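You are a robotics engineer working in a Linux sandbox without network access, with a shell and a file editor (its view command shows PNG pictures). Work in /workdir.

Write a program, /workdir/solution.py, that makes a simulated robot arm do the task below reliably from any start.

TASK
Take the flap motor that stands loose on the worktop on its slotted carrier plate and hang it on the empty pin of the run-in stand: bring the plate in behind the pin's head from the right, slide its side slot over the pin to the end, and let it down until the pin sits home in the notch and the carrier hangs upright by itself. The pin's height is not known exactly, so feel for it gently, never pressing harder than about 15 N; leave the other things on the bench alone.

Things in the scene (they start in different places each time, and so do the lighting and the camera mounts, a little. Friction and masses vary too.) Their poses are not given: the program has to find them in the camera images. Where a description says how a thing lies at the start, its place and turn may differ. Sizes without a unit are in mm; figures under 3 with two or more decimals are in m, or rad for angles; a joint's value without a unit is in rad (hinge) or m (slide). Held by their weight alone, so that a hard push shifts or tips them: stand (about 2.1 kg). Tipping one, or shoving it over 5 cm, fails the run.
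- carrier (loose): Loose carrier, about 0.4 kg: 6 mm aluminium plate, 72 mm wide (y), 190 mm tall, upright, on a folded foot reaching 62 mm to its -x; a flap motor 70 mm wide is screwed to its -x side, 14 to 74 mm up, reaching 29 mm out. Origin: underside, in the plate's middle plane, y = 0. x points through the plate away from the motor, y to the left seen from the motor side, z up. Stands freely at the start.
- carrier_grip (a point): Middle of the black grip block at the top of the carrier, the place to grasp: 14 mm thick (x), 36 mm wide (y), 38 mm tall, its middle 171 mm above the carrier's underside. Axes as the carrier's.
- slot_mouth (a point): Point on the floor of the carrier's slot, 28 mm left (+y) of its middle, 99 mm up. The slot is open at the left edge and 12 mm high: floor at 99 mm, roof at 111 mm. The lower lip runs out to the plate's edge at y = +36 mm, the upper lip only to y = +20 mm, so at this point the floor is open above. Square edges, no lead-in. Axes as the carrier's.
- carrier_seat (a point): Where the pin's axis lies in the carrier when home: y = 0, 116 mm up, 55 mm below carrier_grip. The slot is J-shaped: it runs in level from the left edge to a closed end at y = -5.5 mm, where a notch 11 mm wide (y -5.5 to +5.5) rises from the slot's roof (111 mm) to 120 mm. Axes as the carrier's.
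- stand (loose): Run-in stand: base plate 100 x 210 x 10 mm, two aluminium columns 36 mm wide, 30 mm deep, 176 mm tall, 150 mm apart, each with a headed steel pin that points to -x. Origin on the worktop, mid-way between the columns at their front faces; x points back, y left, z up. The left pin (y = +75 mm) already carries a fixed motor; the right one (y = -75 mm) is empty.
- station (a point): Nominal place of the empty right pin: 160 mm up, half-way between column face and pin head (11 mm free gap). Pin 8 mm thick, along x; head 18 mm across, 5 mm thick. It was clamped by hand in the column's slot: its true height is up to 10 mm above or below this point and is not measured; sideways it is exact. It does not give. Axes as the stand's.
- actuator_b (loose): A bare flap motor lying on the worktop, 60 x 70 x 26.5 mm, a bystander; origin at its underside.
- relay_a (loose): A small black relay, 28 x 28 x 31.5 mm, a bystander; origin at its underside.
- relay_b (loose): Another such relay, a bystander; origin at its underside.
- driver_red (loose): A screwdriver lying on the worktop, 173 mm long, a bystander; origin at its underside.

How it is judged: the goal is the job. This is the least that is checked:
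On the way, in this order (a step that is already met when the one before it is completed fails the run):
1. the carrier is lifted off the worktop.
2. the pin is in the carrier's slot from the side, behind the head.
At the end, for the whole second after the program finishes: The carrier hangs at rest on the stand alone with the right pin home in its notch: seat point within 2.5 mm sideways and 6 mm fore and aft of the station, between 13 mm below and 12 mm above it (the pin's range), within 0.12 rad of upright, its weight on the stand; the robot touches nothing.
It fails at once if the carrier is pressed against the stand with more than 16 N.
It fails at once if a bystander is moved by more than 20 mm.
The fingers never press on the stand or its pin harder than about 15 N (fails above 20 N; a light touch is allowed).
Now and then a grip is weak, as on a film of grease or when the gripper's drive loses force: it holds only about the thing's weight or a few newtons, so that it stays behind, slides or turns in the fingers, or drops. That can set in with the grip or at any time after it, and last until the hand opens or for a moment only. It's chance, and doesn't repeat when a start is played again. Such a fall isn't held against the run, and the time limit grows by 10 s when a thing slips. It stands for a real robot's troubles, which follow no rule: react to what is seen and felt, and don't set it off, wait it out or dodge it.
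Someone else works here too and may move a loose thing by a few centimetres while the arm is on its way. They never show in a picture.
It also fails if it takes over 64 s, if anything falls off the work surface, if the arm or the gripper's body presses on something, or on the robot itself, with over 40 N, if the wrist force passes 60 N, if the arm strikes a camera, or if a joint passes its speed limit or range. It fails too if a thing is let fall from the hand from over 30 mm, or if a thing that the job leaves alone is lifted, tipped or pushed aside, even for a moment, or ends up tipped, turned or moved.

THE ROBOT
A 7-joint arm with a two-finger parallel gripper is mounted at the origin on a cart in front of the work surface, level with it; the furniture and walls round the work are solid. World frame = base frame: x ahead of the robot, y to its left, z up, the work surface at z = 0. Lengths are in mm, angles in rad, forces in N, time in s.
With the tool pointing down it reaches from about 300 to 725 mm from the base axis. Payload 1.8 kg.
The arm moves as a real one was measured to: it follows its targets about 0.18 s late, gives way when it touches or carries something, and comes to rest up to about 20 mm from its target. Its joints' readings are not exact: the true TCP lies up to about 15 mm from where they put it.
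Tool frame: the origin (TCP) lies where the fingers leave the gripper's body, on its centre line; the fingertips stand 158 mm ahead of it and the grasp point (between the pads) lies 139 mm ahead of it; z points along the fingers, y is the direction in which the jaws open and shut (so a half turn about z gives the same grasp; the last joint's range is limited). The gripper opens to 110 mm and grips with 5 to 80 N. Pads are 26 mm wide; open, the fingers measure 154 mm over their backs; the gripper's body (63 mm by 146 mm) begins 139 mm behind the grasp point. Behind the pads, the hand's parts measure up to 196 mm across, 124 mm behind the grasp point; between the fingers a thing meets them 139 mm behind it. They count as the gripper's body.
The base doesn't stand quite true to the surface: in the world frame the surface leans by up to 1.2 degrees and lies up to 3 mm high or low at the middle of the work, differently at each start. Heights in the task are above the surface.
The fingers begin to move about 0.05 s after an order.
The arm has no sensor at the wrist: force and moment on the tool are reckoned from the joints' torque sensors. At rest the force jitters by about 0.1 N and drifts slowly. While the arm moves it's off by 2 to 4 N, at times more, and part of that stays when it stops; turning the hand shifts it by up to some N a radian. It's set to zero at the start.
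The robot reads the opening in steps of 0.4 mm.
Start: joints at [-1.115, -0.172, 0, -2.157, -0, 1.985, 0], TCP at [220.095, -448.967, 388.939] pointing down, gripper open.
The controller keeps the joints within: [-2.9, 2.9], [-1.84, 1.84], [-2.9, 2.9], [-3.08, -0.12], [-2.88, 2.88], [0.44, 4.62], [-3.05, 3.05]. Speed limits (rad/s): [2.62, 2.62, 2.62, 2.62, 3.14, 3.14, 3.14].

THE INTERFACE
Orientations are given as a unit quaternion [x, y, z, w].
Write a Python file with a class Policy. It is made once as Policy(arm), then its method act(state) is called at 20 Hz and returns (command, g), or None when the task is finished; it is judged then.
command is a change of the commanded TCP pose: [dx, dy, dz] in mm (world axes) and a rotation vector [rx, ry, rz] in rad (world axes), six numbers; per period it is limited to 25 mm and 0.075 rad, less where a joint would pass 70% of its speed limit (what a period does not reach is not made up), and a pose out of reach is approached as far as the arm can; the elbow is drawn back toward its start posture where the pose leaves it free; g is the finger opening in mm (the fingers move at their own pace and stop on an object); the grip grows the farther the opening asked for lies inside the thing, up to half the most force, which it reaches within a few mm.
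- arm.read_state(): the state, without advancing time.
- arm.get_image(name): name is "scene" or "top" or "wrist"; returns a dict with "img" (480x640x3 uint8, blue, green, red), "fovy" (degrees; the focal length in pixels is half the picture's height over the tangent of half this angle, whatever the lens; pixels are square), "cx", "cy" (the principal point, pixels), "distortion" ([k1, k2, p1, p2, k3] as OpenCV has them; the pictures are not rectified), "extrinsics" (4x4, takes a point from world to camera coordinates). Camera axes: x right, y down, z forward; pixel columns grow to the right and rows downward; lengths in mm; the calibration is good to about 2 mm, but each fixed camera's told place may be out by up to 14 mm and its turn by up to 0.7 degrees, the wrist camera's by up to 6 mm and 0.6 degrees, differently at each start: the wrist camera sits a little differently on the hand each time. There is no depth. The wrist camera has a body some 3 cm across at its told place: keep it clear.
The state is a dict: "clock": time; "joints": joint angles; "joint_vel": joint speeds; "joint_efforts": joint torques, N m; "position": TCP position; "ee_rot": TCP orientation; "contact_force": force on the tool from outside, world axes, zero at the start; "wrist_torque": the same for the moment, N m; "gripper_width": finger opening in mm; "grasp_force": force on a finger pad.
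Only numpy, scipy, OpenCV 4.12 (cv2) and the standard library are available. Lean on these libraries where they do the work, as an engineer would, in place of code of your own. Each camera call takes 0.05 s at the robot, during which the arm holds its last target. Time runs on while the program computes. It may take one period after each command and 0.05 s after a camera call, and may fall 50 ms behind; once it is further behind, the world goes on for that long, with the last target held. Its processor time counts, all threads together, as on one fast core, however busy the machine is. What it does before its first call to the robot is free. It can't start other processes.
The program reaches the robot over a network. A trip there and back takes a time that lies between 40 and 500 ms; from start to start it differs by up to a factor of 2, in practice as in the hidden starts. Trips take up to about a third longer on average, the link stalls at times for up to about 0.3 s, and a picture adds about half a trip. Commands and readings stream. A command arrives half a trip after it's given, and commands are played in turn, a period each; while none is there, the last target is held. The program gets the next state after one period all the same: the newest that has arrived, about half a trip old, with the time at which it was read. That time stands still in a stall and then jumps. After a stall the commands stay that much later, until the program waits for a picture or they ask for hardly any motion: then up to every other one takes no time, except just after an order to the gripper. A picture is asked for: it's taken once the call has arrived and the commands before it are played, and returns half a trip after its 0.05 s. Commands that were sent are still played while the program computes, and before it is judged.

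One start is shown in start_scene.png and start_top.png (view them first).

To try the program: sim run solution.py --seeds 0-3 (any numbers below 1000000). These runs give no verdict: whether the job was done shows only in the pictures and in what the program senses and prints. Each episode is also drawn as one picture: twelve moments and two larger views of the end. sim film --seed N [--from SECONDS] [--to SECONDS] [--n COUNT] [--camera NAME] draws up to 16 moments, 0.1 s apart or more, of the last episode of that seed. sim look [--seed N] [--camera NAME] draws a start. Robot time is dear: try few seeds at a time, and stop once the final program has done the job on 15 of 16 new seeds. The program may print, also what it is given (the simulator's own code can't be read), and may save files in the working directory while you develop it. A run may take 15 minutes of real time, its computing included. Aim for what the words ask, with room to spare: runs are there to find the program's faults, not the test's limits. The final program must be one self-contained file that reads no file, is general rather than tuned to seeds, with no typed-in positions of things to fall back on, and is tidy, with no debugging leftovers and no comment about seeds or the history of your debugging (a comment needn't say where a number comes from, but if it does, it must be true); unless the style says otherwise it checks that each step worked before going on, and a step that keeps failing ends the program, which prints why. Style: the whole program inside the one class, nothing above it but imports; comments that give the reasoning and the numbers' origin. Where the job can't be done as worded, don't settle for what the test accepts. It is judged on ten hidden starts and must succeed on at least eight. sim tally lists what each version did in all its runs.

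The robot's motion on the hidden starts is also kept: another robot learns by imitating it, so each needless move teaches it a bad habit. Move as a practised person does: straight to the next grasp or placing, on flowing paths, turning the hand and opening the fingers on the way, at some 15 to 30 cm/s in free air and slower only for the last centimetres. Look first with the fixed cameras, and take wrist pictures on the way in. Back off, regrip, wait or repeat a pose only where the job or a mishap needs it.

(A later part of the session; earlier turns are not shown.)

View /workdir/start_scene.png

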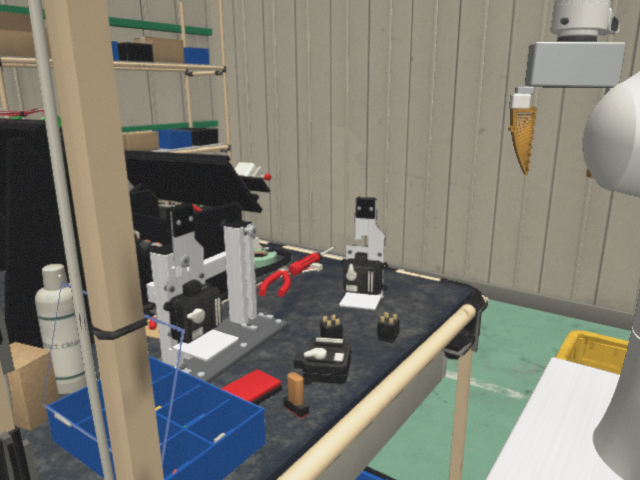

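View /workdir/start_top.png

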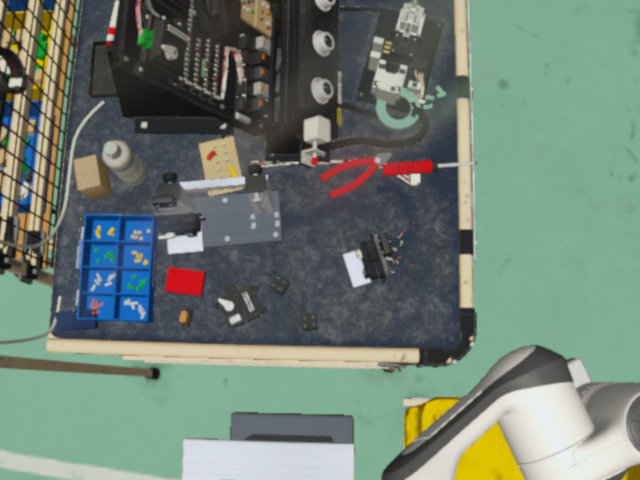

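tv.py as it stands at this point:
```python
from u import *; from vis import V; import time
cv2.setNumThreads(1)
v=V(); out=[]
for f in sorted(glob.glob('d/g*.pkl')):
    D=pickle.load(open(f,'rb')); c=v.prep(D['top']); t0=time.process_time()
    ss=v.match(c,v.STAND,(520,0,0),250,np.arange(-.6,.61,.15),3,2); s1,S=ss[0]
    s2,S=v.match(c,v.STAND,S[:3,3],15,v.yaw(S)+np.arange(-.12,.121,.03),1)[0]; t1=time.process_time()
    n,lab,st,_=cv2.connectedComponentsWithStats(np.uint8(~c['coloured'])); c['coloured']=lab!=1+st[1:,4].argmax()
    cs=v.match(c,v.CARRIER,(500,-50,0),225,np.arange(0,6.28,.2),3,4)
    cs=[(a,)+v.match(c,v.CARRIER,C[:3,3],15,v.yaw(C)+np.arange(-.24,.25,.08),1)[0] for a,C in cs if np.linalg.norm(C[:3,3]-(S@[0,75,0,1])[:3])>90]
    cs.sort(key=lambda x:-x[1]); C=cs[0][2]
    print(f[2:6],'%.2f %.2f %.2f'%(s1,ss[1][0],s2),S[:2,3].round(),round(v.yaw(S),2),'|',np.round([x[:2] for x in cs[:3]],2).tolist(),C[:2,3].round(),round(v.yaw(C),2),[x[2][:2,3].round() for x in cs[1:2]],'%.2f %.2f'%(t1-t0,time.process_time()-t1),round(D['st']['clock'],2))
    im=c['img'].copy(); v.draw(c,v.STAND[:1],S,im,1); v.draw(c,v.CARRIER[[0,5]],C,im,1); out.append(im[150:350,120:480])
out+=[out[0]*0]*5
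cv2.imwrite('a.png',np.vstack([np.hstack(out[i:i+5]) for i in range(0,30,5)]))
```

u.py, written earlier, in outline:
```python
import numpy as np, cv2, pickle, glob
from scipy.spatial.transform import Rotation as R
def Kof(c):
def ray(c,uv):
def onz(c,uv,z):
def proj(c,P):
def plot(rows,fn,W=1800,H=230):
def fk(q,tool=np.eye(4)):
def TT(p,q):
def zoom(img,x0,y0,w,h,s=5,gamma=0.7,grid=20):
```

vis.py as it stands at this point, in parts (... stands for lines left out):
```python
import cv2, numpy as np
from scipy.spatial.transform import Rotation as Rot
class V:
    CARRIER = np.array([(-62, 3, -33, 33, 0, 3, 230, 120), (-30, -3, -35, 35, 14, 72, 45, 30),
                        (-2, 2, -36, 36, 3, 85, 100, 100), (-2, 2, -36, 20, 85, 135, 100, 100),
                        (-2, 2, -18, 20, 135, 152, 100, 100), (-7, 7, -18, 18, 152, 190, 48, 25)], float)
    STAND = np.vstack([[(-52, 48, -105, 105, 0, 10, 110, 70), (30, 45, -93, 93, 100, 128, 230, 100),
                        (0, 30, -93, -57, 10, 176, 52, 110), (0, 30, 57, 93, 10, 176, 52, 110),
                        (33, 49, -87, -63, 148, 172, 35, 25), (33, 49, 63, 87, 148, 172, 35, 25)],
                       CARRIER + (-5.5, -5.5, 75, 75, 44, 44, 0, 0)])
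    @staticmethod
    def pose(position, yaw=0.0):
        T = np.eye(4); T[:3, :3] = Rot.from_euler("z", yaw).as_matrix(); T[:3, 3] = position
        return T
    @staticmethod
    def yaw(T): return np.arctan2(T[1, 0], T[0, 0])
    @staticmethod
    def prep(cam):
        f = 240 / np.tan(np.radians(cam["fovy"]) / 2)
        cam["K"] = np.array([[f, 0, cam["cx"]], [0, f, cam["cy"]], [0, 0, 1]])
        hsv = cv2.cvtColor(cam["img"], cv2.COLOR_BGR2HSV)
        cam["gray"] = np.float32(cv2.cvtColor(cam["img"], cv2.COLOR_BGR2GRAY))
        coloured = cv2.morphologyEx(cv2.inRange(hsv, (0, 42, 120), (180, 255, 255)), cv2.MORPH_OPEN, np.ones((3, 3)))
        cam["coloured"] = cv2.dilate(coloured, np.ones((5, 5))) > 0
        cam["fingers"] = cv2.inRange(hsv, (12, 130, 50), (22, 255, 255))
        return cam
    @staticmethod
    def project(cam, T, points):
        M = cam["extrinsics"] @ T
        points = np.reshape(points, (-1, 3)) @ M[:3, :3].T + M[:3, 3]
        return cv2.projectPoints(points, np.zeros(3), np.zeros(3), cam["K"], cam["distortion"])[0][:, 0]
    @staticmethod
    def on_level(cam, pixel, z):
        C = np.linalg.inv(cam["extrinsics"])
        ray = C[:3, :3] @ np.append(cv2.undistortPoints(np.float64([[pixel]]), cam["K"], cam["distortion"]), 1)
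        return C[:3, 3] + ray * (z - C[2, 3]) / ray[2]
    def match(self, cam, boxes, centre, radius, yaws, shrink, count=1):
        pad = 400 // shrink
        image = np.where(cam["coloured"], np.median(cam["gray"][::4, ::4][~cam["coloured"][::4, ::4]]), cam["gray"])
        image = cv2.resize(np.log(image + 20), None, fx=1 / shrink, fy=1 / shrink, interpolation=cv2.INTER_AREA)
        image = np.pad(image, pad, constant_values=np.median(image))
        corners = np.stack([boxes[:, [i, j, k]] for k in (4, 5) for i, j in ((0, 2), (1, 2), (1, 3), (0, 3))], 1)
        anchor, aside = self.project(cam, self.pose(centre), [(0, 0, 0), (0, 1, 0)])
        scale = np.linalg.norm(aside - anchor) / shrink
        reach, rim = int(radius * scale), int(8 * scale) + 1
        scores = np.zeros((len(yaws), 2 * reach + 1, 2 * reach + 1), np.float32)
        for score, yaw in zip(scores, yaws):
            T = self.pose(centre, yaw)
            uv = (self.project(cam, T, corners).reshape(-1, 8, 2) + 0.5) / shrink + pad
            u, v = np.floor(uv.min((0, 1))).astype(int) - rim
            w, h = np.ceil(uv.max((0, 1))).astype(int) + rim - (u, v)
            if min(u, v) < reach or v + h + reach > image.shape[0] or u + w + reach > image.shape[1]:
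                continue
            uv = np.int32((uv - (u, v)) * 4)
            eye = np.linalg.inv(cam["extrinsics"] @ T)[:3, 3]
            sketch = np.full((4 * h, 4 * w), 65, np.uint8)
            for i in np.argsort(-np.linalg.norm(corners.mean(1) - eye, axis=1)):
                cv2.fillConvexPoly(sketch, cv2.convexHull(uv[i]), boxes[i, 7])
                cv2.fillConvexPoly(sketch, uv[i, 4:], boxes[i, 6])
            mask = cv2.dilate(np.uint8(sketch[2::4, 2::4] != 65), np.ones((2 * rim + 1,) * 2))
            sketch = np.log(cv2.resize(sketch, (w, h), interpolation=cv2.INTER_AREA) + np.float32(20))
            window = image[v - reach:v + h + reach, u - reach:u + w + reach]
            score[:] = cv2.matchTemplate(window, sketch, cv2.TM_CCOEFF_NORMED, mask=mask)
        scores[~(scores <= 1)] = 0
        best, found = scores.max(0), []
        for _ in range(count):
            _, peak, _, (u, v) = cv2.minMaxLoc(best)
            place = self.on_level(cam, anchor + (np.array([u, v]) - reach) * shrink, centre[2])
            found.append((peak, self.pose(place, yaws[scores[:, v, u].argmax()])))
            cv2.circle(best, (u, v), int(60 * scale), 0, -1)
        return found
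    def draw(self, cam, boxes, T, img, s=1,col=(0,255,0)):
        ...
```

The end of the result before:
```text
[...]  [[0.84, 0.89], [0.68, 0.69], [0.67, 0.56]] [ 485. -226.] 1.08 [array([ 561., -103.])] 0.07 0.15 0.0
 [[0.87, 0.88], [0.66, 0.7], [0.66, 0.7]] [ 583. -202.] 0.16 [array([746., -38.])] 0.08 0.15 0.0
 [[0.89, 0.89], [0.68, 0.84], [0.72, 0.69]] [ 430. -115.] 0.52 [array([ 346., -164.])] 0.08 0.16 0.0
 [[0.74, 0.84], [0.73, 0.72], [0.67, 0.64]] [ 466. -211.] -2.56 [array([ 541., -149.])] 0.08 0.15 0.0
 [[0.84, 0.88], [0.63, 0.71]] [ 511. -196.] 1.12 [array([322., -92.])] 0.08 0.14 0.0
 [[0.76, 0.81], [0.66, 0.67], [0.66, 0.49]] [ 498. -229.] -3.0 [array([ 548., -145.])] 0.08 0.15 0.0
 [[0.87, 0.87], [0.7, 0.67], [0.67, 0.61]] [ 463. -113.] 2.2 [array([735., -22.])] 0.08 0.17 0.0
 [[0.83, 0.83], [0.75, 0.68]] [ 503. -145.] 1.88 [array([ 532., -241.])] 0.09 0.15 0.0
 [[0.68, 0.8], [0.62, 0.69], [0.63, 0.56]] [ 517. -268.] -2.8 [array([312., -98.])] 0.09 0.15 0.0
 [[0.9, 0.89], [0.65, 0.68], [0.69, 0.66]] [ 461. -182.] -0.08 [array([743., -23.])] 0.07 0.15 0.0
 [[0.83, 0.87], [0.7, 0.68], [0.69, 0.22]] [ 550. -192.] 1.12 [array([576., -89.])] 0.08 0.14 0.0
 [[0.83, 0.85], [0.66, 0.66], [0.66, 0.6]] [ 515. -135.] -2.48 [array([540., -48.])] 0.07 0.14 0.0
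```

```bash
cd /workdir; python3 - <<'E'
s=open('vis.py').read()
s=s.replace('''        anchor, aside = self.project(cam, self.pose(centre), [(0, 0, 0), (0, 1, 0)])
        scale = np.linalg.norm(aside - anchor) / shrink
        reach, rim = int(radius * scale), int(8 * scale) + 1''','''        anchor = self.project(cam, np.eye(4), centre)[0]
        scale = cam["K"][0, 0] / (cam["extrinsics"][2] @ np.append(centre, 1)) / shrink
        reach, rim = int(radius * scale), int(rim * scale + 0.9)''').replace("shrink, count=1)","shrink, count=1, rim=8)")
s=s.replace('''    def draw''','''    @staticmethod
    def outline(*chains):
        points, tangents = [], []
        for chain in chains:
            for a, b in zip(np.float64(chain), np.float64(chain[1:])):
                n = max(1, int(np.linalg.norm(b - a) / 2))
                points += [a + (b - a) * (i + 0.5) / n for i in range(n)]
                tangents += [(b - a) / np.linalg.norm(b - a)] * n
        return np.array(points), np.array(tangents)
    def edges(self, cam, T, outline, span):
        points, tangents = outline
        uv, ahead = np.split(self.project(cam, T, np.vstack([points, points + tangents])), 2)
        normal = (ahead - uv) @ [[0, -1], [1, 0]]
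        normal /= np.linalg.norm(normal, axis=1, keepdims=True)
        steps = np.arange(-span - 1.5, span + 1.6, 0.5)
        grid = np.float32(uv[:, None] + steps[:, None] * normal[:, None])
        profile = cv2.remap(cam["gray"], grid, None, cv2.INTER_LINEAR, borderValue=np.nan)
        slope = np.nan_to_num(profile[:, 4:] - profile[:, :-4])
        at = 1 + (np.minimum(slope, 60) + 0.05 * slope - 2 * abs(steps[2:-2]))[:, 1:-1].argmax(1)
        rows = np.arange(len(at))
        for _ in range(2):
            at = np.clip(at + np.argmax([slope[rows, at + k] for k in (-1, 0, 1)], 0) - 1, 1, slope.shape[1] - 2)
        a, b, c = (slope[rows, at + k] for k in (-1, 0, 1))
        shift = steps[2:-2][at] + 0.25 * (c - a) / np.maximum(2 * b - a - c, 1e-3)
        clear = ~cv2.remap(cam["fingers"], grid, None, cv2.INTER_NEAREST, borderValue=255).any(1)
        return uv, normal, shift, clear & (b > 15) & (b >= a) & (b >= c), clear
    def fit(self, cam, outline, T0, sigma, T=None):
        T = T0 if T is None else T
        for span in (6, 4, 3, 2, 2):
            uv, normal, shift, seen, clear = self.edges(cam, T, outline, span)
            M = cam["extrinsics"] @ T
            local = outline[0] @ M[:3, :3].T
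            J = cv2.projectPoints(local, np.zeros(3), M[:3, 3].copy(), cam["K"], cam["distortion"])[1][:, :6]
            J = np.einsum("ni,nij->nj", normal, J.reshape(-1, 2, 6))[seen]
            J = np.hstack([J[:, 3:] @ M[:3, :3], J[:, :3] @ M[:3, :3]])
            off = np.linalg.inv(T0) @ T
            off = np.r_[off[:3, 3], Rot.from_matrix(off[:3, :3]).as_rotvec()]
            x = np.zeros(6)
            for _ in range(4):
                w = 1 / (1 + ((shift[seen] - J @ x) / (0.2 * span)) ** 2)
                x = np.linalg.solve(J.T * w @ J + np.diag(1 / np.square(sigma)), J.T * w @ shift[seen] - off / np.square(sigma))
            D = np.eye(4); D[:3, :3] = Rot.from_rotvec(x[3:]).as_matrix(); D[:3, 3] = x[:3]
            T = T @ D
        return T, np.sum(abs(shift[seen] - J @ x) < 1) / len(seen)
    def draw''')
open('vis.py','w').write(s)
s=open('tv.py').read()
s=s.replace("    cs.sort(","    sc=v.prep(D['scene']); cs=[(v.match(sc,v.CARRIER,C[:3,3],25,[v.yaw(C)],1,rim=0)[0][0],b,C) for a,b,C in cs]\n    cs.sort(")
open('tv.py','w').write(s)
E
OMP_NUM_THREADS=1 python3 tv.py | cut -d'|' -f2
cat > cal.py <<'E'
from u import *; from vis import V
from scipy.optimize import least_squares
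np.set_printoptions(suppress=True,precision=2,linewidth=150)
v=V()
L,P=pickle.load(open('d/ex1.pkl','rb')); L2,P2=pickle.load(open('d/ex2.pkl','rb'))
cams={i:v.prep(P[i]['wrist']) for i in range(1,15)}; cams.update({20+i:v.prep(P2[i]['wrist']) for i in range(9)})
def disc(x,y,z,r): return [(x+r*np.cos(a),y+r*np.sin(a),z) for a in np.linspace(0,2*np.pi,13)]
def stand(d):
    return v.outline([(0,-93,d['ct']),(0,-57,d['ct']),(30,-57,d['ct']),(30,-93,d['ct']),(0,-93,d['ct'])],
      disc(-42,-94,12,d['r']),disc(-42,0,12,d['r']),disc(36,0,12,d['r']),[(45,-50,128),(45,10,128)])
def car(d):
    return v.outline([(-40,33.3,3),(-62,33.3,3),(-62,-33.3,3),(-52,-33.3,3)],[(3,20,114),(-3,20,114),(-3,11,114)],[(-5,18,152),(5,18,152)],[(5,-18,190),(-5,-18,190)],[(3,36,3),(-3,36,3)])
def vis(c,T,o,x0=None):
    uv,n,sh,ok,cl=v.edges(c,T,o,2); m=uv.mean(0).astype(int); x0,y0=np.clip(m-[100,110],0,[440,260])
    im=zoom(c['img'],x0,y0,200,220,3,grid=0)
    for p,k in zip(uv,ok): cv2.circle(im,tuple(np.int32((p-[x0,y0]+.5)*3*8)),10,(0,200,0) if k else (0,0,255),-1,cv2.LINE_AA,3)
    return im
if __name__=='__main__':
  out=[]
  for i in (7,8,9,10,12,25,26,27):
    c=cams[i]; s,T=v.match(c,v.STAND,(560,60,0),60,np.arange(-.2,.21,.05),4)[0]; s2,T=v.match(c,v.STAND,T[:3,3],12,v.yaw(T)+np.arange(-.04,.041,.02),2)[0]
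    o=stand(dict(ct=176,r=4.7)); T2,q=v.fit(c,o,T,[10,10,8,.02,.02,.05]); print(i,round(s,2),round(s2,2),T[:3,3],(T2@[0,-75,160,1])[:3],R.from_matrix(T2[:3,:3]).as_rotvec()*100,q); out.append(vis(c,T2,o))
  for i in (2,5,20,22):
    c=cams[i]; s,T=v.match(c,v.CARRIER,(440,-180,0),70,np.arange(-1.5,-.5,.1),4)[0]; s2,T=v.match(c,v.CARRIER,T[:3,3],10,v.yaw(T)+np.arange(-.08,.081,.04),2)[0]
    o=car({}); T2,q=v.fit(c,o,T,[10,10,8,.02,.02,.05]); print(i,round(s,2),round(s2,2),T[:3,3],(T2@[0,0,171,1])[:3],R.from_matrix(T2[:3,:3]).as_euler('xyz')*100,q); out.append(vis(c,T2,o))
  cv2.imwrite('a.png',np.vstack([np.hstack(out[i:i+4]) for i in (0,4,8)]))
E
python3 cal.py
```

View /workdir/a.png

```text
 [[0.73, 0.88], [0.24, 0.82], [0.15, 0.7]] [ 482. -206.] -1.68 [array([ 493., -112.])] 0.09 0.20 0.0
 [[0.84, 0.89], [0.24, 0.84], [0.46, 0.69]] [ 483. -188.] 0.8 [array([ 420., -256.])] 0.08 0.19 0.0
 [[0.91, 0.89], [0.24, 0.65], [0.53, 0.59]] [ 473. -259.] 0.36 [array([ 556., -104.])] 0.07 0.16 0.0
 [[0.89, 0.8], [0.47, 0.69], [0.18, 0.68]] [ 481. -262.] 2.6 [array([748., -20.])] 0.07 0.16 0.0
 [[0.68, 0.86], [0.17, 0.75], [0.37, 0.66]] [ 412. -218.] 2.68 [array([329., -85.])] 0.07 0.16 0.0
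 [[0.91, 0.83], [0.33, 0.67], [0.5, 0.63]] [ 454. -249.] -2.64 [array([739., -36.])] 0.07 0.14 0.0
 [[0.79, 0.88], [0.58, 0.68], [0.13, 0.67]] [ 534. -181.] -0.4 [array([749.,  -5.])] 0.07 0.15 0.0
 [[0.73, 0.88], [0.55, 0.68], [0.35, 0.62]] [ 474. -183.] -0.28 [array([741., -19.])] 0.07 0.16 0.0
 [[0.84, 0.83], [0.18, 0.62]] [ 457. -211.] 1.56 [array([554., -41.])] 0.07 0.13 0.0
 [[0.9, 0.89], [0.62, 0.63]] [ 422. -247.] 0.56 [array([636.,  41.])] 0.07 0.13 0.0
 [[0.83, 0.89], [0.41, 0.81], [0.5, 0.68]] [ 507. -140.] 1.0 [array([ 458., -222.])] 0.07 0.16 0.0
 [[0.81, 0.89], [0.3, 0.82], [0.26, 0.72]] [ 437. -191.] -1.08 [array([ 391., -104.])] 0.07 0.16 0.0
 [[0.81, 0.84], [0.04, 0.75], [0.27, 0.73]] [ 499. -180.] 2.68 [array([325., -86.])] 0.07 0.14 0.0
 [[0.86, 0.87], [0.53, 0.64], [0.23, 0.56]] [ 496. -167.] 2.52 [array([661., 112.])] 0.07 0.15 0.0
 [[0.93, 0.89], [0.34, 0.71], [0.46, 0.56]] [ 485. -226.] 1.08 [array([ 561., -103.])] 0.07 0.16 0.0
 [[0.78, 0.88], [0.5, 0.7], [0.06, 0.7]] [ 583. -202.] 0.16 [array([746., -38.])] 0.08 0.18 0.0
 [[0.84, 0.89], [0.36, 0.84], [0.54, 0.71]] [ 430. -115.] 0.52 [array([ 346., -164.])] 0.09 0.18 0.0
 [[0.9, 0.84], [0.38, 0.72], [0.51, 0.66]] [ 466. -211.] -2.56 [array([ 541., -149.])] 0.09 0.18 0.0
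 [[0.85, 0.88], [-0.2, 0.71]] [ 511. -196.] 1.12 [array([322., -92.])] 0.09 0.15 0.0
 [[0.9, 0.81], [0.23, 0.67], [0.23, 0.67]] [ 498. -229.] -3.0 [array([752., -35.])] 0.08 0.19 0.0
 [[0.88, 0.87], [0.58, 0.67], [0.25, 0.61]] [ 463. -113.] 2.2 [array([735., -22.])] 0.09 0.18 0.0
 [[0.88, 0.83], [0.26, 0.68]] [ 503. -145.] 1.88 [array([ 532., -241.])] 0.09 0.13 0.0
 [[0.88, 0.8], [-0.04, 0.69], [0.62, 0.56]] [ 517. -268.] -2.8 [array([312., -98.])] 0.07 0.16 0.0
 [[0.83, 0.89], [0.4, 0.7], [0.23, 0.66]] [ 461. -182.] -0.08 [array([743., -23.])] 0.08 0.17 0.0
 [[0.92, 0.87], [0.16, 0.68], [0.45, 0.22]] [ 550. -192.] 1.12 [array([576., -89.])] 0.09 0.19 0.0
 [[0.9, 0.85], [0.09, 0.66], [0.62, 0.62]] [ 515. -135.] -2.48 [array([540., -48.])] 0.09 0.18 0.0
7 0.0 0.0 [540.29 148.93   0.  ] [522.46  76.08 160.  ] [  0.   0. -24.] 0.0
8 0.63 0.66 [552.23  24.81   0.  ] [559.45 -45.28 174.26] [-3.29 -0.79  6.39] 0.20454545454545456
9 0.67 0.63 [551.24  27.08   0.  ] [552.66 -46.52 164.25] [-1.    0.72  5.16] 0.8106060606060606
10 0.64 0.53 [547.79  23.42   0.  ] [553.55 -47.47 167.58] [0.13 0.48 5.62] 0.6439393939393939
12 0.68 0.67 [542.52  40.02   0.  ] [545.54 -39.06 165.01] [-0.98  0.2   5.36] 0.696969696969697
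25 0.0 0.0 [490.6  121.45   0.  ] [472.77  48.6  160.  ] [  0.   0. -24.] 0.0
26 0.0 0.0 [487.24 121.04   0.  ] [469.41  48.19 160.  ] [  0.   0. -24.] 0.0
27 0.0 0.0 [487.55 121.07   0.  ] [473.93  46.4  159.63] [  0.13   0.77 -22.98] 0.045454545454545456
2 0.68 0.77 [ 423.36 -202.09    0.  ] [ 425.47 -205.34  173.67] [   0.31    0.79 -106.76] 0.855072463768116
5 0.83 0.83 [ 425.01 -200.86    0.  ] [ 427.3  -203.59  175.46] [   0.22    0.54 -106.73] 0.927536231884058
20 0.8 0.83 [ 421.12 -204.99    0.  ] [ 427.57 -206.83  174.02] [  -0.35    0.68 -106.7 ] 0.9565217391304348
22 0.75 0.78 [ 425.47 -204.77    0.  ] [ 427.14 -206.35  170.89] [   0.49    1.13 -106.64] 0.8695652173913043
```

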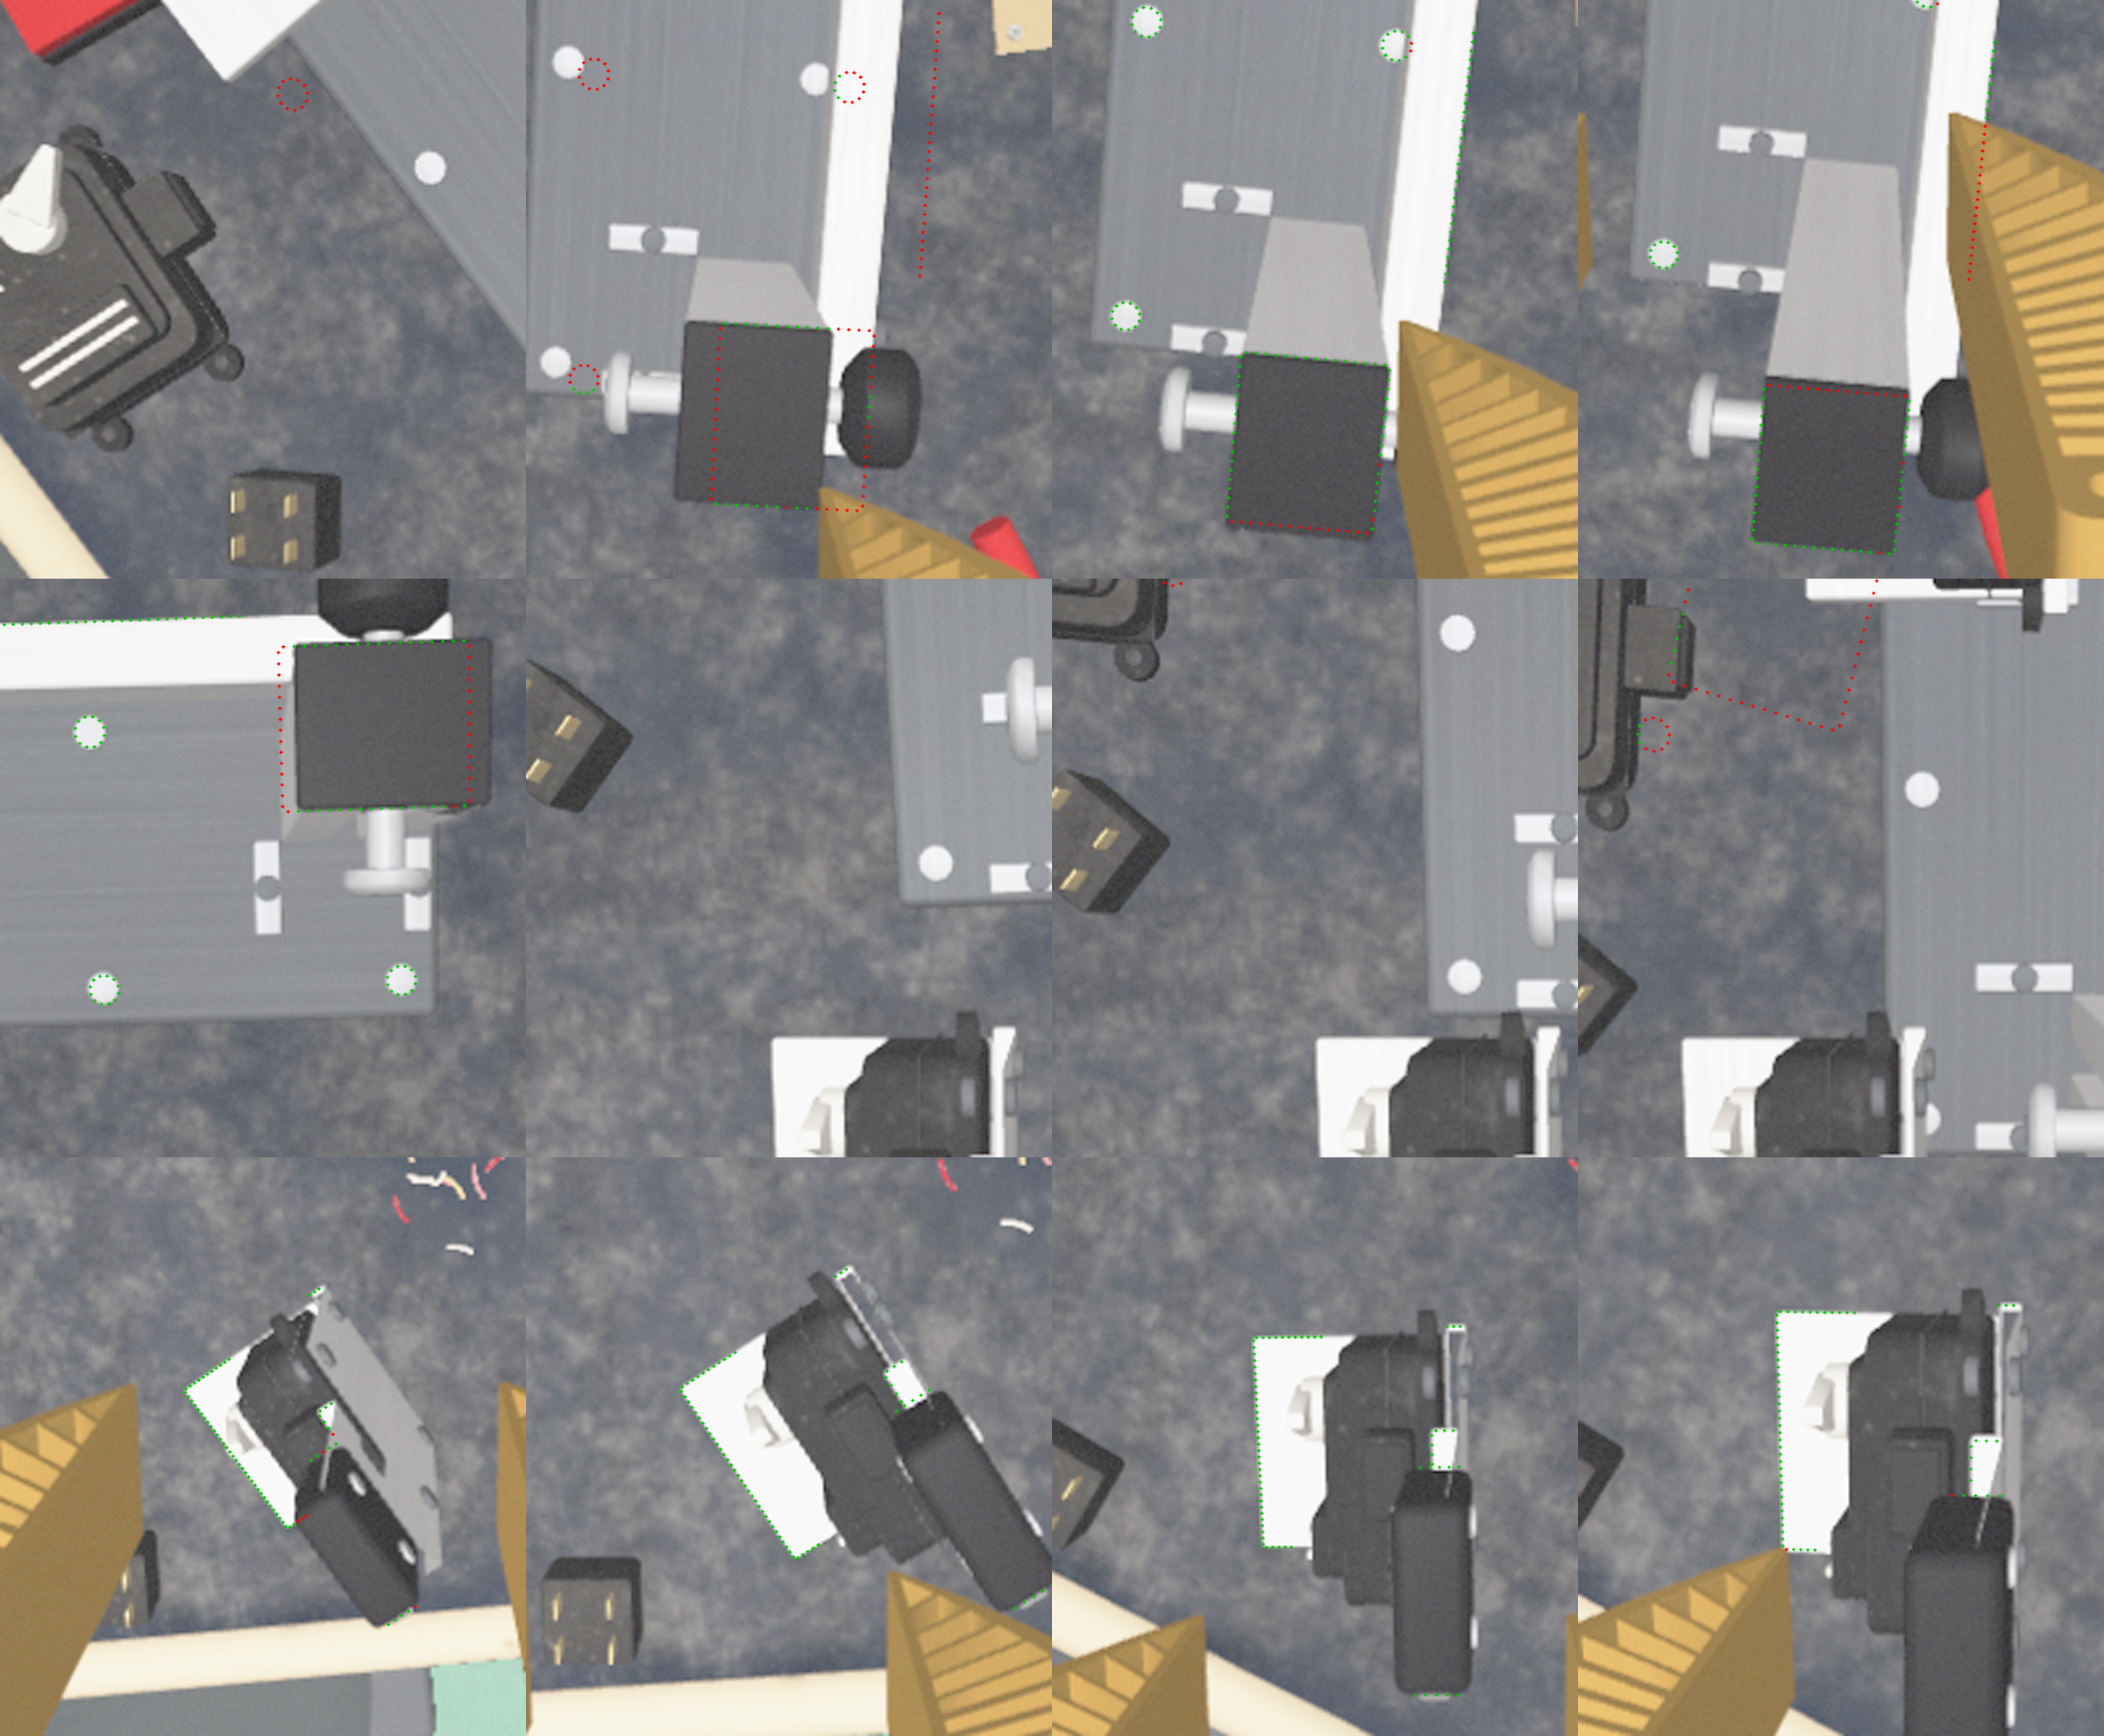

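```bash
cd /workdir; python3 - <<'E'
s=open('vis.py').read()
s=s.replace('''    @staticmethod
    def pose''','''    POST = np.array([(-52, 48, -105, -35, 0, 10, 110, 70), (30, 45, -93, -45, 100, 128, 230, 100),
                     (0, 30, -93, -57, 10, 176, 52, 130), (33, 49, -87, -63, 148, 170, 35, 25),
                     (-11, 0, -79, -71, 156, 162, 210, 150), (-16, -11, -84, -66, 156, 164, 190, 150)], float) + (5.5,5.5,75,75,-160,-160,0,0)
    @staticmethod
    def pose''',1).replace("for span in (6, 4, 3, 2, 2)","for span in (8, 6, 4, 3, 2, 2)")
open('vis.py','w').write(s)
E
cat > cal2.py <<'E'
from cal import *
def stand(d):
    x0,x1,w=d['cx0'],d['cx1'],d['cw']; h=176
    P,T=v.outline([(x0,-75-w,h),(x0,-75+w,h),(x1,-75+w,h),(x1,-75-w,h),(x0,-75-w,h)],
      disc(d['s0x'],d['s0y'],d['sz'],d['r']),disc(d['s0x'],0,d['sz'],d['r']),disc(d['s2x'],0,d['sz'],d['r']),[(d['bx'],-50,d['bz']),(d['bx'],10,d['bz'])],
      [(d['fx'],0,10),(d['fx'],-95,10)],[(-45,d['fy'],10),(35,d['fy'],10)],[(-11,-79,d['pz']),(-3,-79,d['pz'])],[(-3,-71,d['pz']),(-11,-71,d['pz'])],[(d['hx'],-70,d['pz']),(d['hx'],-80,d['pz'])])
    return P+[5.5,75,-160],T
def car(d):
    w=d['fw'];t=d['ft'];z=d['lz'];fx=d['ffx']
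    return v.outline([(-41,w,t),(fx,w,t),(fx,-w,t),(-53,-w,t)],[(3.1,d['ly'],z),(d['lx'],d['ly'],z),(d['lx'],11,z)],[(-5,d['b0'],152),(5.1,d['b0'],152)],[(5.1,-18,190),(-5,-18,190)],[(3.1,d['py'],d['ppz']),(-3,d['py'],d['ppz'])])
d0=dict(cx0=0,cx1=30.01,cw=18.1,s0x=-42,s0y=-94,sz=12,r=4.7,s2x=36,bx=45,bz=128,fx=-52,fy=-105,pz=166,hx=-16,fw=33.3,ft=3,lz=114,ly=20,lx=-3,b0=18,py=36,ppz=2,ffx=-62)
sg={k:1 for k in d0}; sg.update(bz=10,pz=10,lz=5,sz=2,ft=1,ffx=.3,ly=.3,lx=.3,cx0=.3)
def meas(c,T,o):
    uv,n,sh,ok,cl=v.edges(c,T,o,2); ok&=abs(sh)<1.5; return uv+n*sh[:,None],n,ok
def D(x):
    T=np.eye(4);T[:3,:3]=R.from_rotvec(x[:3]/500).as_matrix();T[:3,3]=x[3:];return T
fits=[];out=[]
for i in (7,8,9,10,12,14,25,26,27,28):
    c=cams[i]; s,T=v.match(c,v.POST,(560,-20,160),60,np.arange(-.2,.21,.1),4)[0]; s2,T=v.match(c,v.POST,T[:3,3],12,v.yaw(T)+np.arange(-.06,.061,.03),2)[0]
    o=stand(d0); T2,q=v.fit(c,o,T,[10,10,8,.02,.02,.05]); print(i,round(s,2),round(s2,2),T[:3,3],T2[:3,3],R.from_matrix(T2[:3,:3]).as_rotvec()*100,q); out.append(vis(c,T2,o)); fits.append((i,0,T2))
for i in (2,3,4,5,12,20,21,22):
    c=cams[i]; s,T=v.match(c,v.CARRIER,(430,-200,0),20,np.arange(-1.2,-.9,.04),2)[0]
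    o=car(d0); T2,q=v.fit(c,o,T,[10,10,8,.02,.02,.05]); fits.append((i,1,T2)); print(i,q,T2[:3,3])
cv2.imwrite('a.png',np.vstack([np.hstack(out[i:i+5]) for i in (0,5)])[::1])
ids=sorted({f[0] for f in fits}); keys=list(d0)
N0=[len(stand(d0)[0]),len(car(d0)[0])]
# linear basis so the number of samples stays fixed
B=[[ (f({**d0,k:d0[k]+1e-4})[0]-f(d0)[0])/1e-4 for k in keys] for f in (stand,car)]; P0=[stand(d0),car(d0)]
M=[meas(cams[i],T,P0[k]) for i,k,T in fits]; T0=[fits[1][2],fits[-1][2]]
def res(x):
    h=x[:6]; Ts=[T0[0]@D(x[6:12]),T0[1]@D(x[12:18])]; dd=x[18:18+len(keys)]; pp=x[18+len(keys):].reshape(-1,6); r=[]
    X=[P0[k][0]+np.tensordot(dd,B[k],1) for k in (0,1)]
    for (i,k,_),(uv,n,ok) in zip(fits,M):
        c=dict(cams[i],extrinsics=D(pp[ids.index(i)])@D(h)@cams[i]['extrinsics']); r.append(((v.project(c,Ts[k],X[k])-uv)*n).sum(1)[ok]/.4)
    return np.concatenate(r+[h/4,pp.ravel()/.4,dd/[sg[k] for k in keys]])
o=least_squares(res,np.zeros(18+len(keys)+6*len(ids)),loss='soft_l1',max_nfev=30); x=o.x
print(x[:6],np.median(abs(o.fun))*.4); print({k:round(float(d0[k]+e),2) for k,e in zip(keys,x[18:])}); print(x[18+len(keys):].reshape(-1,6))
for T in (T0[0]@D(x[6:12]),T0[1]@D(x[12:18])): print(T[:3,3],R.from_matrix(T[:3,:3]).as_euler('zyx')*100)
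print('carrier in stand',(np.linalg.inv(T0[0]@D(x[6:12]))@T0[1]@D(x[12:18])).round(4).tolist())
E
python3 cal2.py
```

View /workdir/a.png

```text
7 0.59 0.68 [544.61 -45.95 160.  ] [541.6  -47.41 165.94] [0.23 1.05 4.86] 0.6594827586206896
8 0.62 0.66 [549.33 -47.78 160.  ] [546.39 -46.99 162.36] [-0.75  1.14  4.77] 0.7456896551724138
9 0.59 0.63 [550.21 -48.81 160.  ] [547.23 -47.22 162.69] [-0.46  1.05  4.87] 0.7413793103448276
10 0.69 0.69 [549.81 -50.77 160.  ] [547.95 -47.2  165.14] [-0.65  0.77  4.99] 0.6508620689655172
12 0.51 0.45 [546.5  -22.49 160.  ] [539.26 -25.49 164.84] [-2.99  0.31  4.67] 0.40948275862068967
14 0.59 0.66 [548.01 -36.9  160.  ] [543.74 -35.67 164.09] [ 0.41 -0.79  4.93] 0.7758620689655172
25 0.6 0.61 [548.36 -42.99 160.  ] [544.75 -46.83 165.36] [-0.24  1.15  4.63] 0.5560344827586207
26 0.45 0.56 [548.86 -45.63 160.  ] [545.5  -45.66 162.9 ] [-1.01  1.26  5.27] 0.7801724137931034
27 0.52 0.47 [551.21 -21.44 160.  ] [546.54 -18.8  157.78] [3.48 2.27 6.2 ] 0.3275862068965517
28 0.61 0.63 [548.32 -42.8  160.  ] [544.76 -46.83 165.51] [-0.21  1.12  4.71] 0.5689655172413793
2 0.8805970149253731 [ 425.16 -203.94    2.57]
3 0.7611940298507462 [ 423.55 -201.57   -3.59]
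4 0.9104477611940298 [ 426.1  -202.76    4.95]
5 0.9253731343283582 [ 427.08 -202.62    4.33]
12 0.8208955223880597 [ 431.11 -202.35    7.01]
20 0.9552238805970149 [ 426.06 -205.84    0.47]
21 0.9253731343283582 [ 426.89 -206.15    4.32]
22 0.8805970149253731 [ 426.62 -204.13   -1.37]
[-2.64 -3.92 -8.78  2.71  4.84  1.51] 0.16546409502670859
{'cx0': 0.01, 'cx1': 30.03, 'cw': 18.37, 's0x': -41.4, 's0y': -92.98, 'sz': 14.26, 'r': 4.79, 's2x': 34.46, 'bx': 44.87, 'bz': 123.12, 'fx': -52.05, 'fy': -103.49, 'pz': 164.64, 'hx': -15.42, 'fw': 32.22, 'ft': 4.24, 'lz': 110.45, 'ly': 18.03, 'lx': -3.06, 'b0': 15.13, 'py': 34.9, 'ppz': 1.38, 'ffx': -61.94}
[[  0.1    0.31   0.03   1.37  -0.29  -0.07]
 [ -0.1   -0.11   0.01  -0.15  -0.58   3.63]
 [ -0.03   0.12  -0.05   1.1    1.1   -0.74]
 [ -0.07  -0.11   0.04  -0.87   0.83   0.05]
 [ -0.71   0.71   0.19   1.91   1.02   0.37]
 [ -0.17   0.5    0.12  -0.07   0.3    0.14]
 [  0.64   0.84  -0.11  -0.3    0.45   0.01]
 [  0.     1.57   0.18  -0.7   -0.17  -1.38]
 [  1.49  -0.14   0.03  -6.02   0.53  -2.11]
 [  0.96   0.27  -0.03   1.68  -1.64  -2.2 ]
 [ -0.18  -0.11  -0.11  -1.58  -0.25   0.09]
 [  0.2   -0.19   0.01  -1.75  -0.31   0.12]
 [  0.03  -0.87  -0.21  -2.93  -1.9    2.76]
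 [ -0.45  -0.44   0.25   0.43   0.67   0.38]
 [ -1.12  -0.13  -0.15   0.34  -0.3    0.04]
 [ 20.06  -1.37  -0.9    1.61 -16.83  -2.63]
 [ -0.44  -0.26   0.16   0.37   0.66   0.25]]
[545.08 -39.46 167.3 ] [ 3.15 -0.23 -0.59]
[ 437.49 -206.29   17.29] [-108.05    0.14   -2.51]
carrier in stand [[0.4428, 0.8966, 0.0043, -113.1114], [-0.8965, 0.4427, 0.0191, -162.4551], [0.0152, -0.0123, 0.9998, -150.7545], [0.0, 0.0, 0.0, 1.0]]
```

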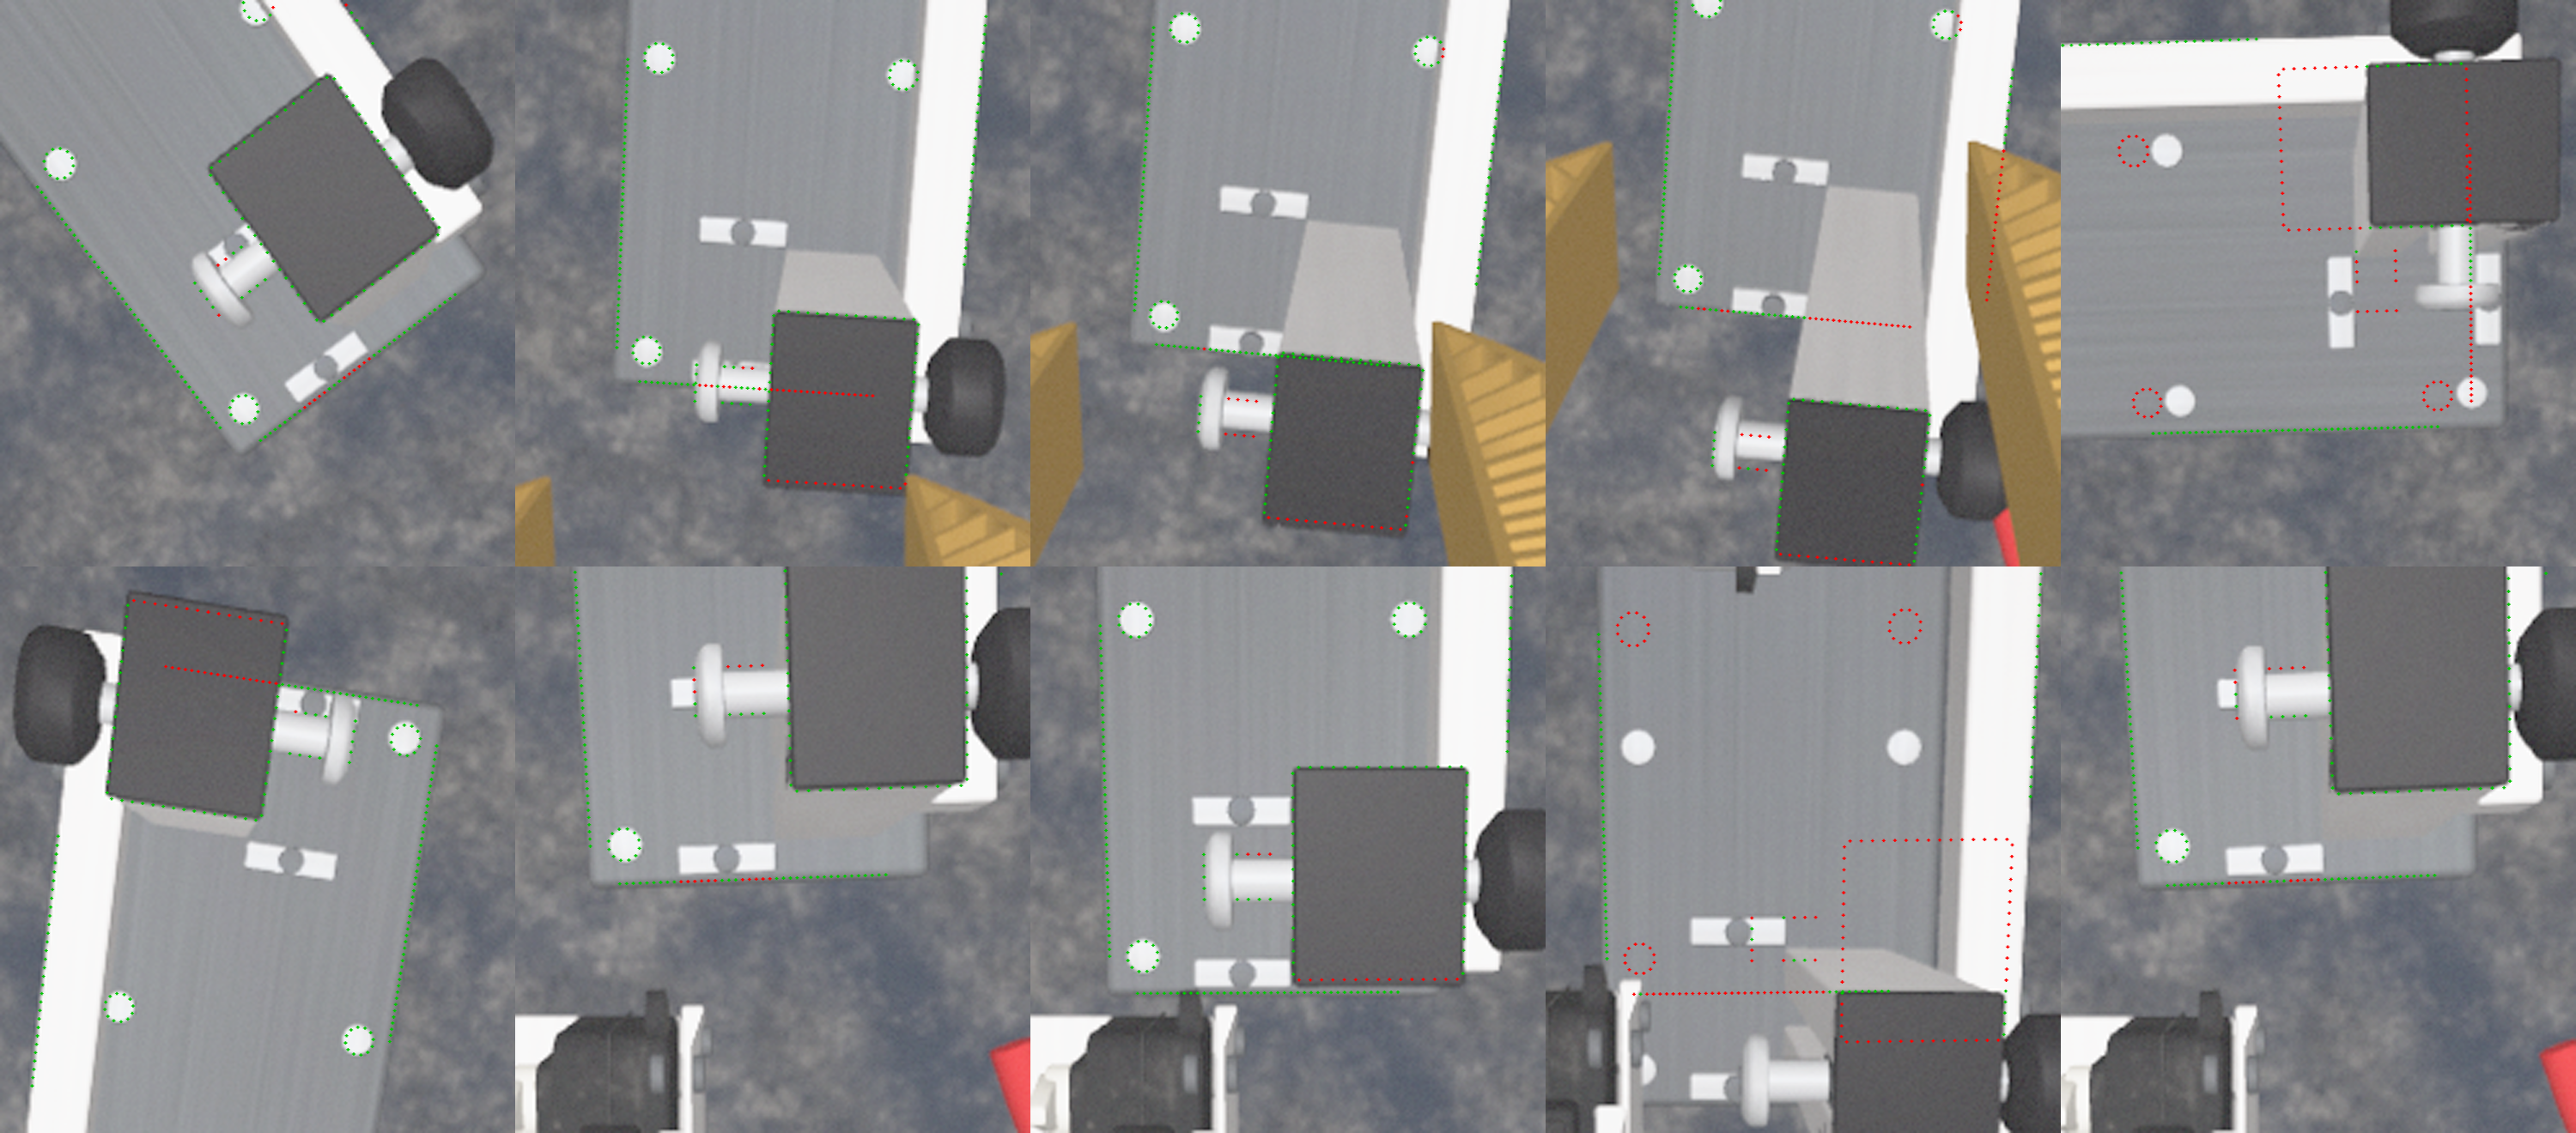

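```bash
cd /workdir; python3 - <<'E'
s=open('vis.py').read()
s=s.replace("int(60 * scale), 0, -1","int(radius / 4 * scale), 0, -1")
s=s.replace("(-52, 48, -105, -35, 0, 10, 110, 70), (30, 45, -93, -45, 100, 128, 230, 100)","(-52, 48, -105, -10, 0, 10, 110, 70), (30, 45, -93, -30, 100, 124, 230, 100)")
open('vis.py','w').write(s)
s=open('cal2.py').read()
s=s.replace("d0=dict(cx0=0,cx1=30.01,cw=18.1,s0x=-42,s0y=-94,sz=12,r=4.7,s2x=36,bx=45,bz=128,fx=-52,fy=-105,pz=166,hx=-16,fw=33.3,ft=3,lz=114,ly=20,lx=-3,b0=18,py=36,ppz=2,ffx=-62)","dp=dict(cx0=0,cx1=30.01,cw=18.5,s0x=-42,s0y=-94,sz=12,r=4.7,s2x=36,bx=45,bz=124,fx=-52,fy=-105,pz=166,hx=-16,fw=33.3,ft=3,lz=114,ly=20,lx=-3,b0=18,py=36,ppz=2,ffx=-62,h=176,s1y=0)\nimport os; d0=pickle.load(open('dims.pkl','rb')) if os.path.exists('dims.pkl') else dp")
s=s.replace("h=176\n","h=d['h']\n").replace("disc(d['s0x'],0,","disc(d['s0x'],d['s1y'],").replace("disc(d['s2x'],0,","disc(d['s2x'],d['s1y'],")
s=s.replace("cx0=.3)","cx0=.1,h=2,py=.2,b0=.3,s1y=.1,fy=.5)")
a=s.index("    c=cams[i]; s,T=v.match(c,v.POST"); b=s.index("for i in (2,3,4,5,12")
s=s[:a]+'''    c=cams[i]; o=stand(d0); cs=[]
    for s,T in v.match(c,v.POST,(560,-20,160),60,np.arange(-.2,.21,.1),4,3,rim=4):
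        s2,T=v.match(c,v.POST,T[:3,3],12,v.yaw(T)+np.arange(-.06,.061,.03),2,rim=4)[0]
        T2,q=v.fit(c,o,T,[10,10,8,.02,.02,.05]); cs.append((q,s,s2,T2))
    print(np.round([x[:3] for x in cs],2).tolist(),end=' '); T2=max(cs,key=lambda x:x[0])[3]
    print(i,T2[:3,3],R.from_matrix(T2[:3,:3]).as_rotvec()*100); out.append(vis(c,T2,o)); fits.append((i,0,T2))
'''+s[b:]
s=s.replace("dd/[sg[k] for k in keys]])","(dd+[d0[k]-dp[k] for k in keys])/[sg[k]/3 for k in keys],((np.linalg.inv(Ts[0])@Ts[1])[2,[0,1,3]]+[0,0,160])*[5000,5000,10]])")
s=s.replace("r.append(((v.project(c,Ts[k],X[k])-uv)*n).sum(1)[ok]/.4)","e=((v.project(c,Ts[k],X[k])-uv)*n).sum(1)[ok]/.8; r.append(e/(1+e*e)**.25)").replace("loss='soft_l1',","")
s+="pickle.dump({k:float(d0[k]+e) for k,e in zip(keys,x[18:])},open('dims.pkl','wb'))\n"
open('cal2.py','w').write(s)
E
python3 cal2.py >/dev/null; python3 cal2.py >/dev/null; python3 cal2.py
```

```text
[[0.8, 0.68, 0.75], [0.8, 0.48, 0.73], [0.8, 0.29, 0.55]] 7 [541.45 -46.91 161.33] [-0.02  1.16  4.61]
[[0.82, 0.69, 0.71], [0.82, 0.52, 0.56], [0.82, 0.46, 0.68]] 8 [546.33 -47.25 162.7 ] [-0.68  0.8   4.72]
[[0.84, 0.64, 0.66], [0.84, 0.54, 0.62], [0.08, 0.49, 0.5]] 9 [547.14 -46.93 163.53] [-0.71  0.68  4.83]
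[[0.74, 0.7, 0.68], [0.75, 0.49, 0.68], [0.75, 0.49, 0.64]] 10 [547.86 -46.57 165.31] [-1.03  0.49  4.83]
[[0.37, 0.59, 0.55], [0.88, 0.54, 0.62], [0.4, 0.54, 0.51]] 12 [540.07 -42.38 163.84] [1.1  0.11 4.89]
[[0.86, 0.67, 0.73], [0.37, 0.55, 0.53], [0.86, 0.5, 0.65]] 14 [543.56 -36.12 164.54] [ 0.57 -1.22  4.76]
[[0.57, 0.56, 0.56], [0.15, 0.44, 0.4], [0.58, 0.38, 0.5]] 25 [544.73 -46.18 161.04] [-0.73  1.19  4.64]
[[0.84, 0.54, 0.65], [0.16, 0.45, 0.46], [0.84, 0.45, 0.55]] 26 [545.42 -46.25 161.63] [-0.58  1.04  4.83]
[[0.37, 0.63, 0.58], [0.77, 0.59, 0.68], [0.32, 0.54, 0.56]] 27 [546.26 -46.1  162.51] [-0.46  0.85  4.84]
[[0.41, 0.57, 0.58], [0.16, 0.43, 0.41], [0.59, 0.38, 0.51]] 28 [544.73 -46.17 161.1 ] [-0.74  1.18  4.62]
2 0.9104477611940298 [ 424.7  -203.66    1.37]
3 0.7761194029850746 [ 424.21 -202.08   -0.84]
4 0.9402985074626866 [ 425.75 -202.39    3.56]
5 1.0 [ 426.49 -202.36    1.67]
12 0.8656716417910447 [ 430.48 -202.92    5.46]
20 1.0 [ 426.14 -205.95    1.9 ]
21 1.0 [ 426.18 -205.83    1.3 ]
22 0.9402985074626866 [ 426.98 -204.4     1.22]
[-2.55 -3.52 -9.    3.51  3.23  2.15] 0.09503171991751663
{'cx0': 0.01, 'cx1': 30.22, 'cw': 18.75, 's0x': -41.88, 's0y': -94.2, 'sz': 12.93, 'r': 4.88, 's2x': 35.13, 'bx': 44.92, 'bz': 127.23, 'fx': -52.48, 'fy': -104.69, 'pz': 164.47, 'hx': -15.6, 'fw': 33.41, 'ft': 2.82, 'lz': 112.77, 'ly': 20.1, 'lx': -3.09, 'b0': 17.64, 'py': 36.04, 'ppz': 1.86, 'ffx': -61.91, 'h': 178.73, 's1y': -0.01}
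[[ 0.07  0.62 -0.03  0.63  0.01  0.1 ]
 [-0.1  -0.07  0.01 -0.24  0.06  0.17]
 [-0.06  0.13 -0.02  0.03 -0.08  0.06]
 [ 0.19  0.02  0.04  0.1   0.04 -0.04]
 [-0.44  0.09  0.05  0.28  0.2   0.48]
 [-0.11  0.06  0.03 -0.1   0.21  0.25]
 [ 0.07  0.18 -0.   -0.19  0.24  0.06]
 [-0.41  0.35  0.23 -0.3   0.26 -0.2 ]
 [ 0.51 -0.08 -0.08  0.54  0.   -0.63]
 [-0.17  0.12  0.01 -0.21  0.45 -0.65]
 [-0.11  0.14 -0.02  0.11  0.11  0.13]
 [ 0.06  0.    0.02 -0.06  0.05  0.06]
 [ 0.42 -0.62  0.   -0.98 -0.57 -0.06]
 [-0.11 -0.33  0.    0.06 -0.27 -0.01]
 [-0.06 -0.34 -0.25  0.14 -0.4   0.31]
 [ 0.35  0.03 -0.08  0.15  0.02  0.09]
 [-0.13 -0.33 -0.01  0.07 -0.31 -0.09]]
[544.46 -41.63 164.31] [ 3.12 -0.2  -0.08]
[ 431.88 -203.03    4.21] [-108.27   -0.21   -0.09]
carrier in stand [[0.4412, 0.8974, -0.0001, -117.8776], [-0.8974, 0.4412, 0.0, -157.6588], [0.0, 0.0, 1.0, -160.0129], [0.0, 0.0, 0.0, 1.0]]
```

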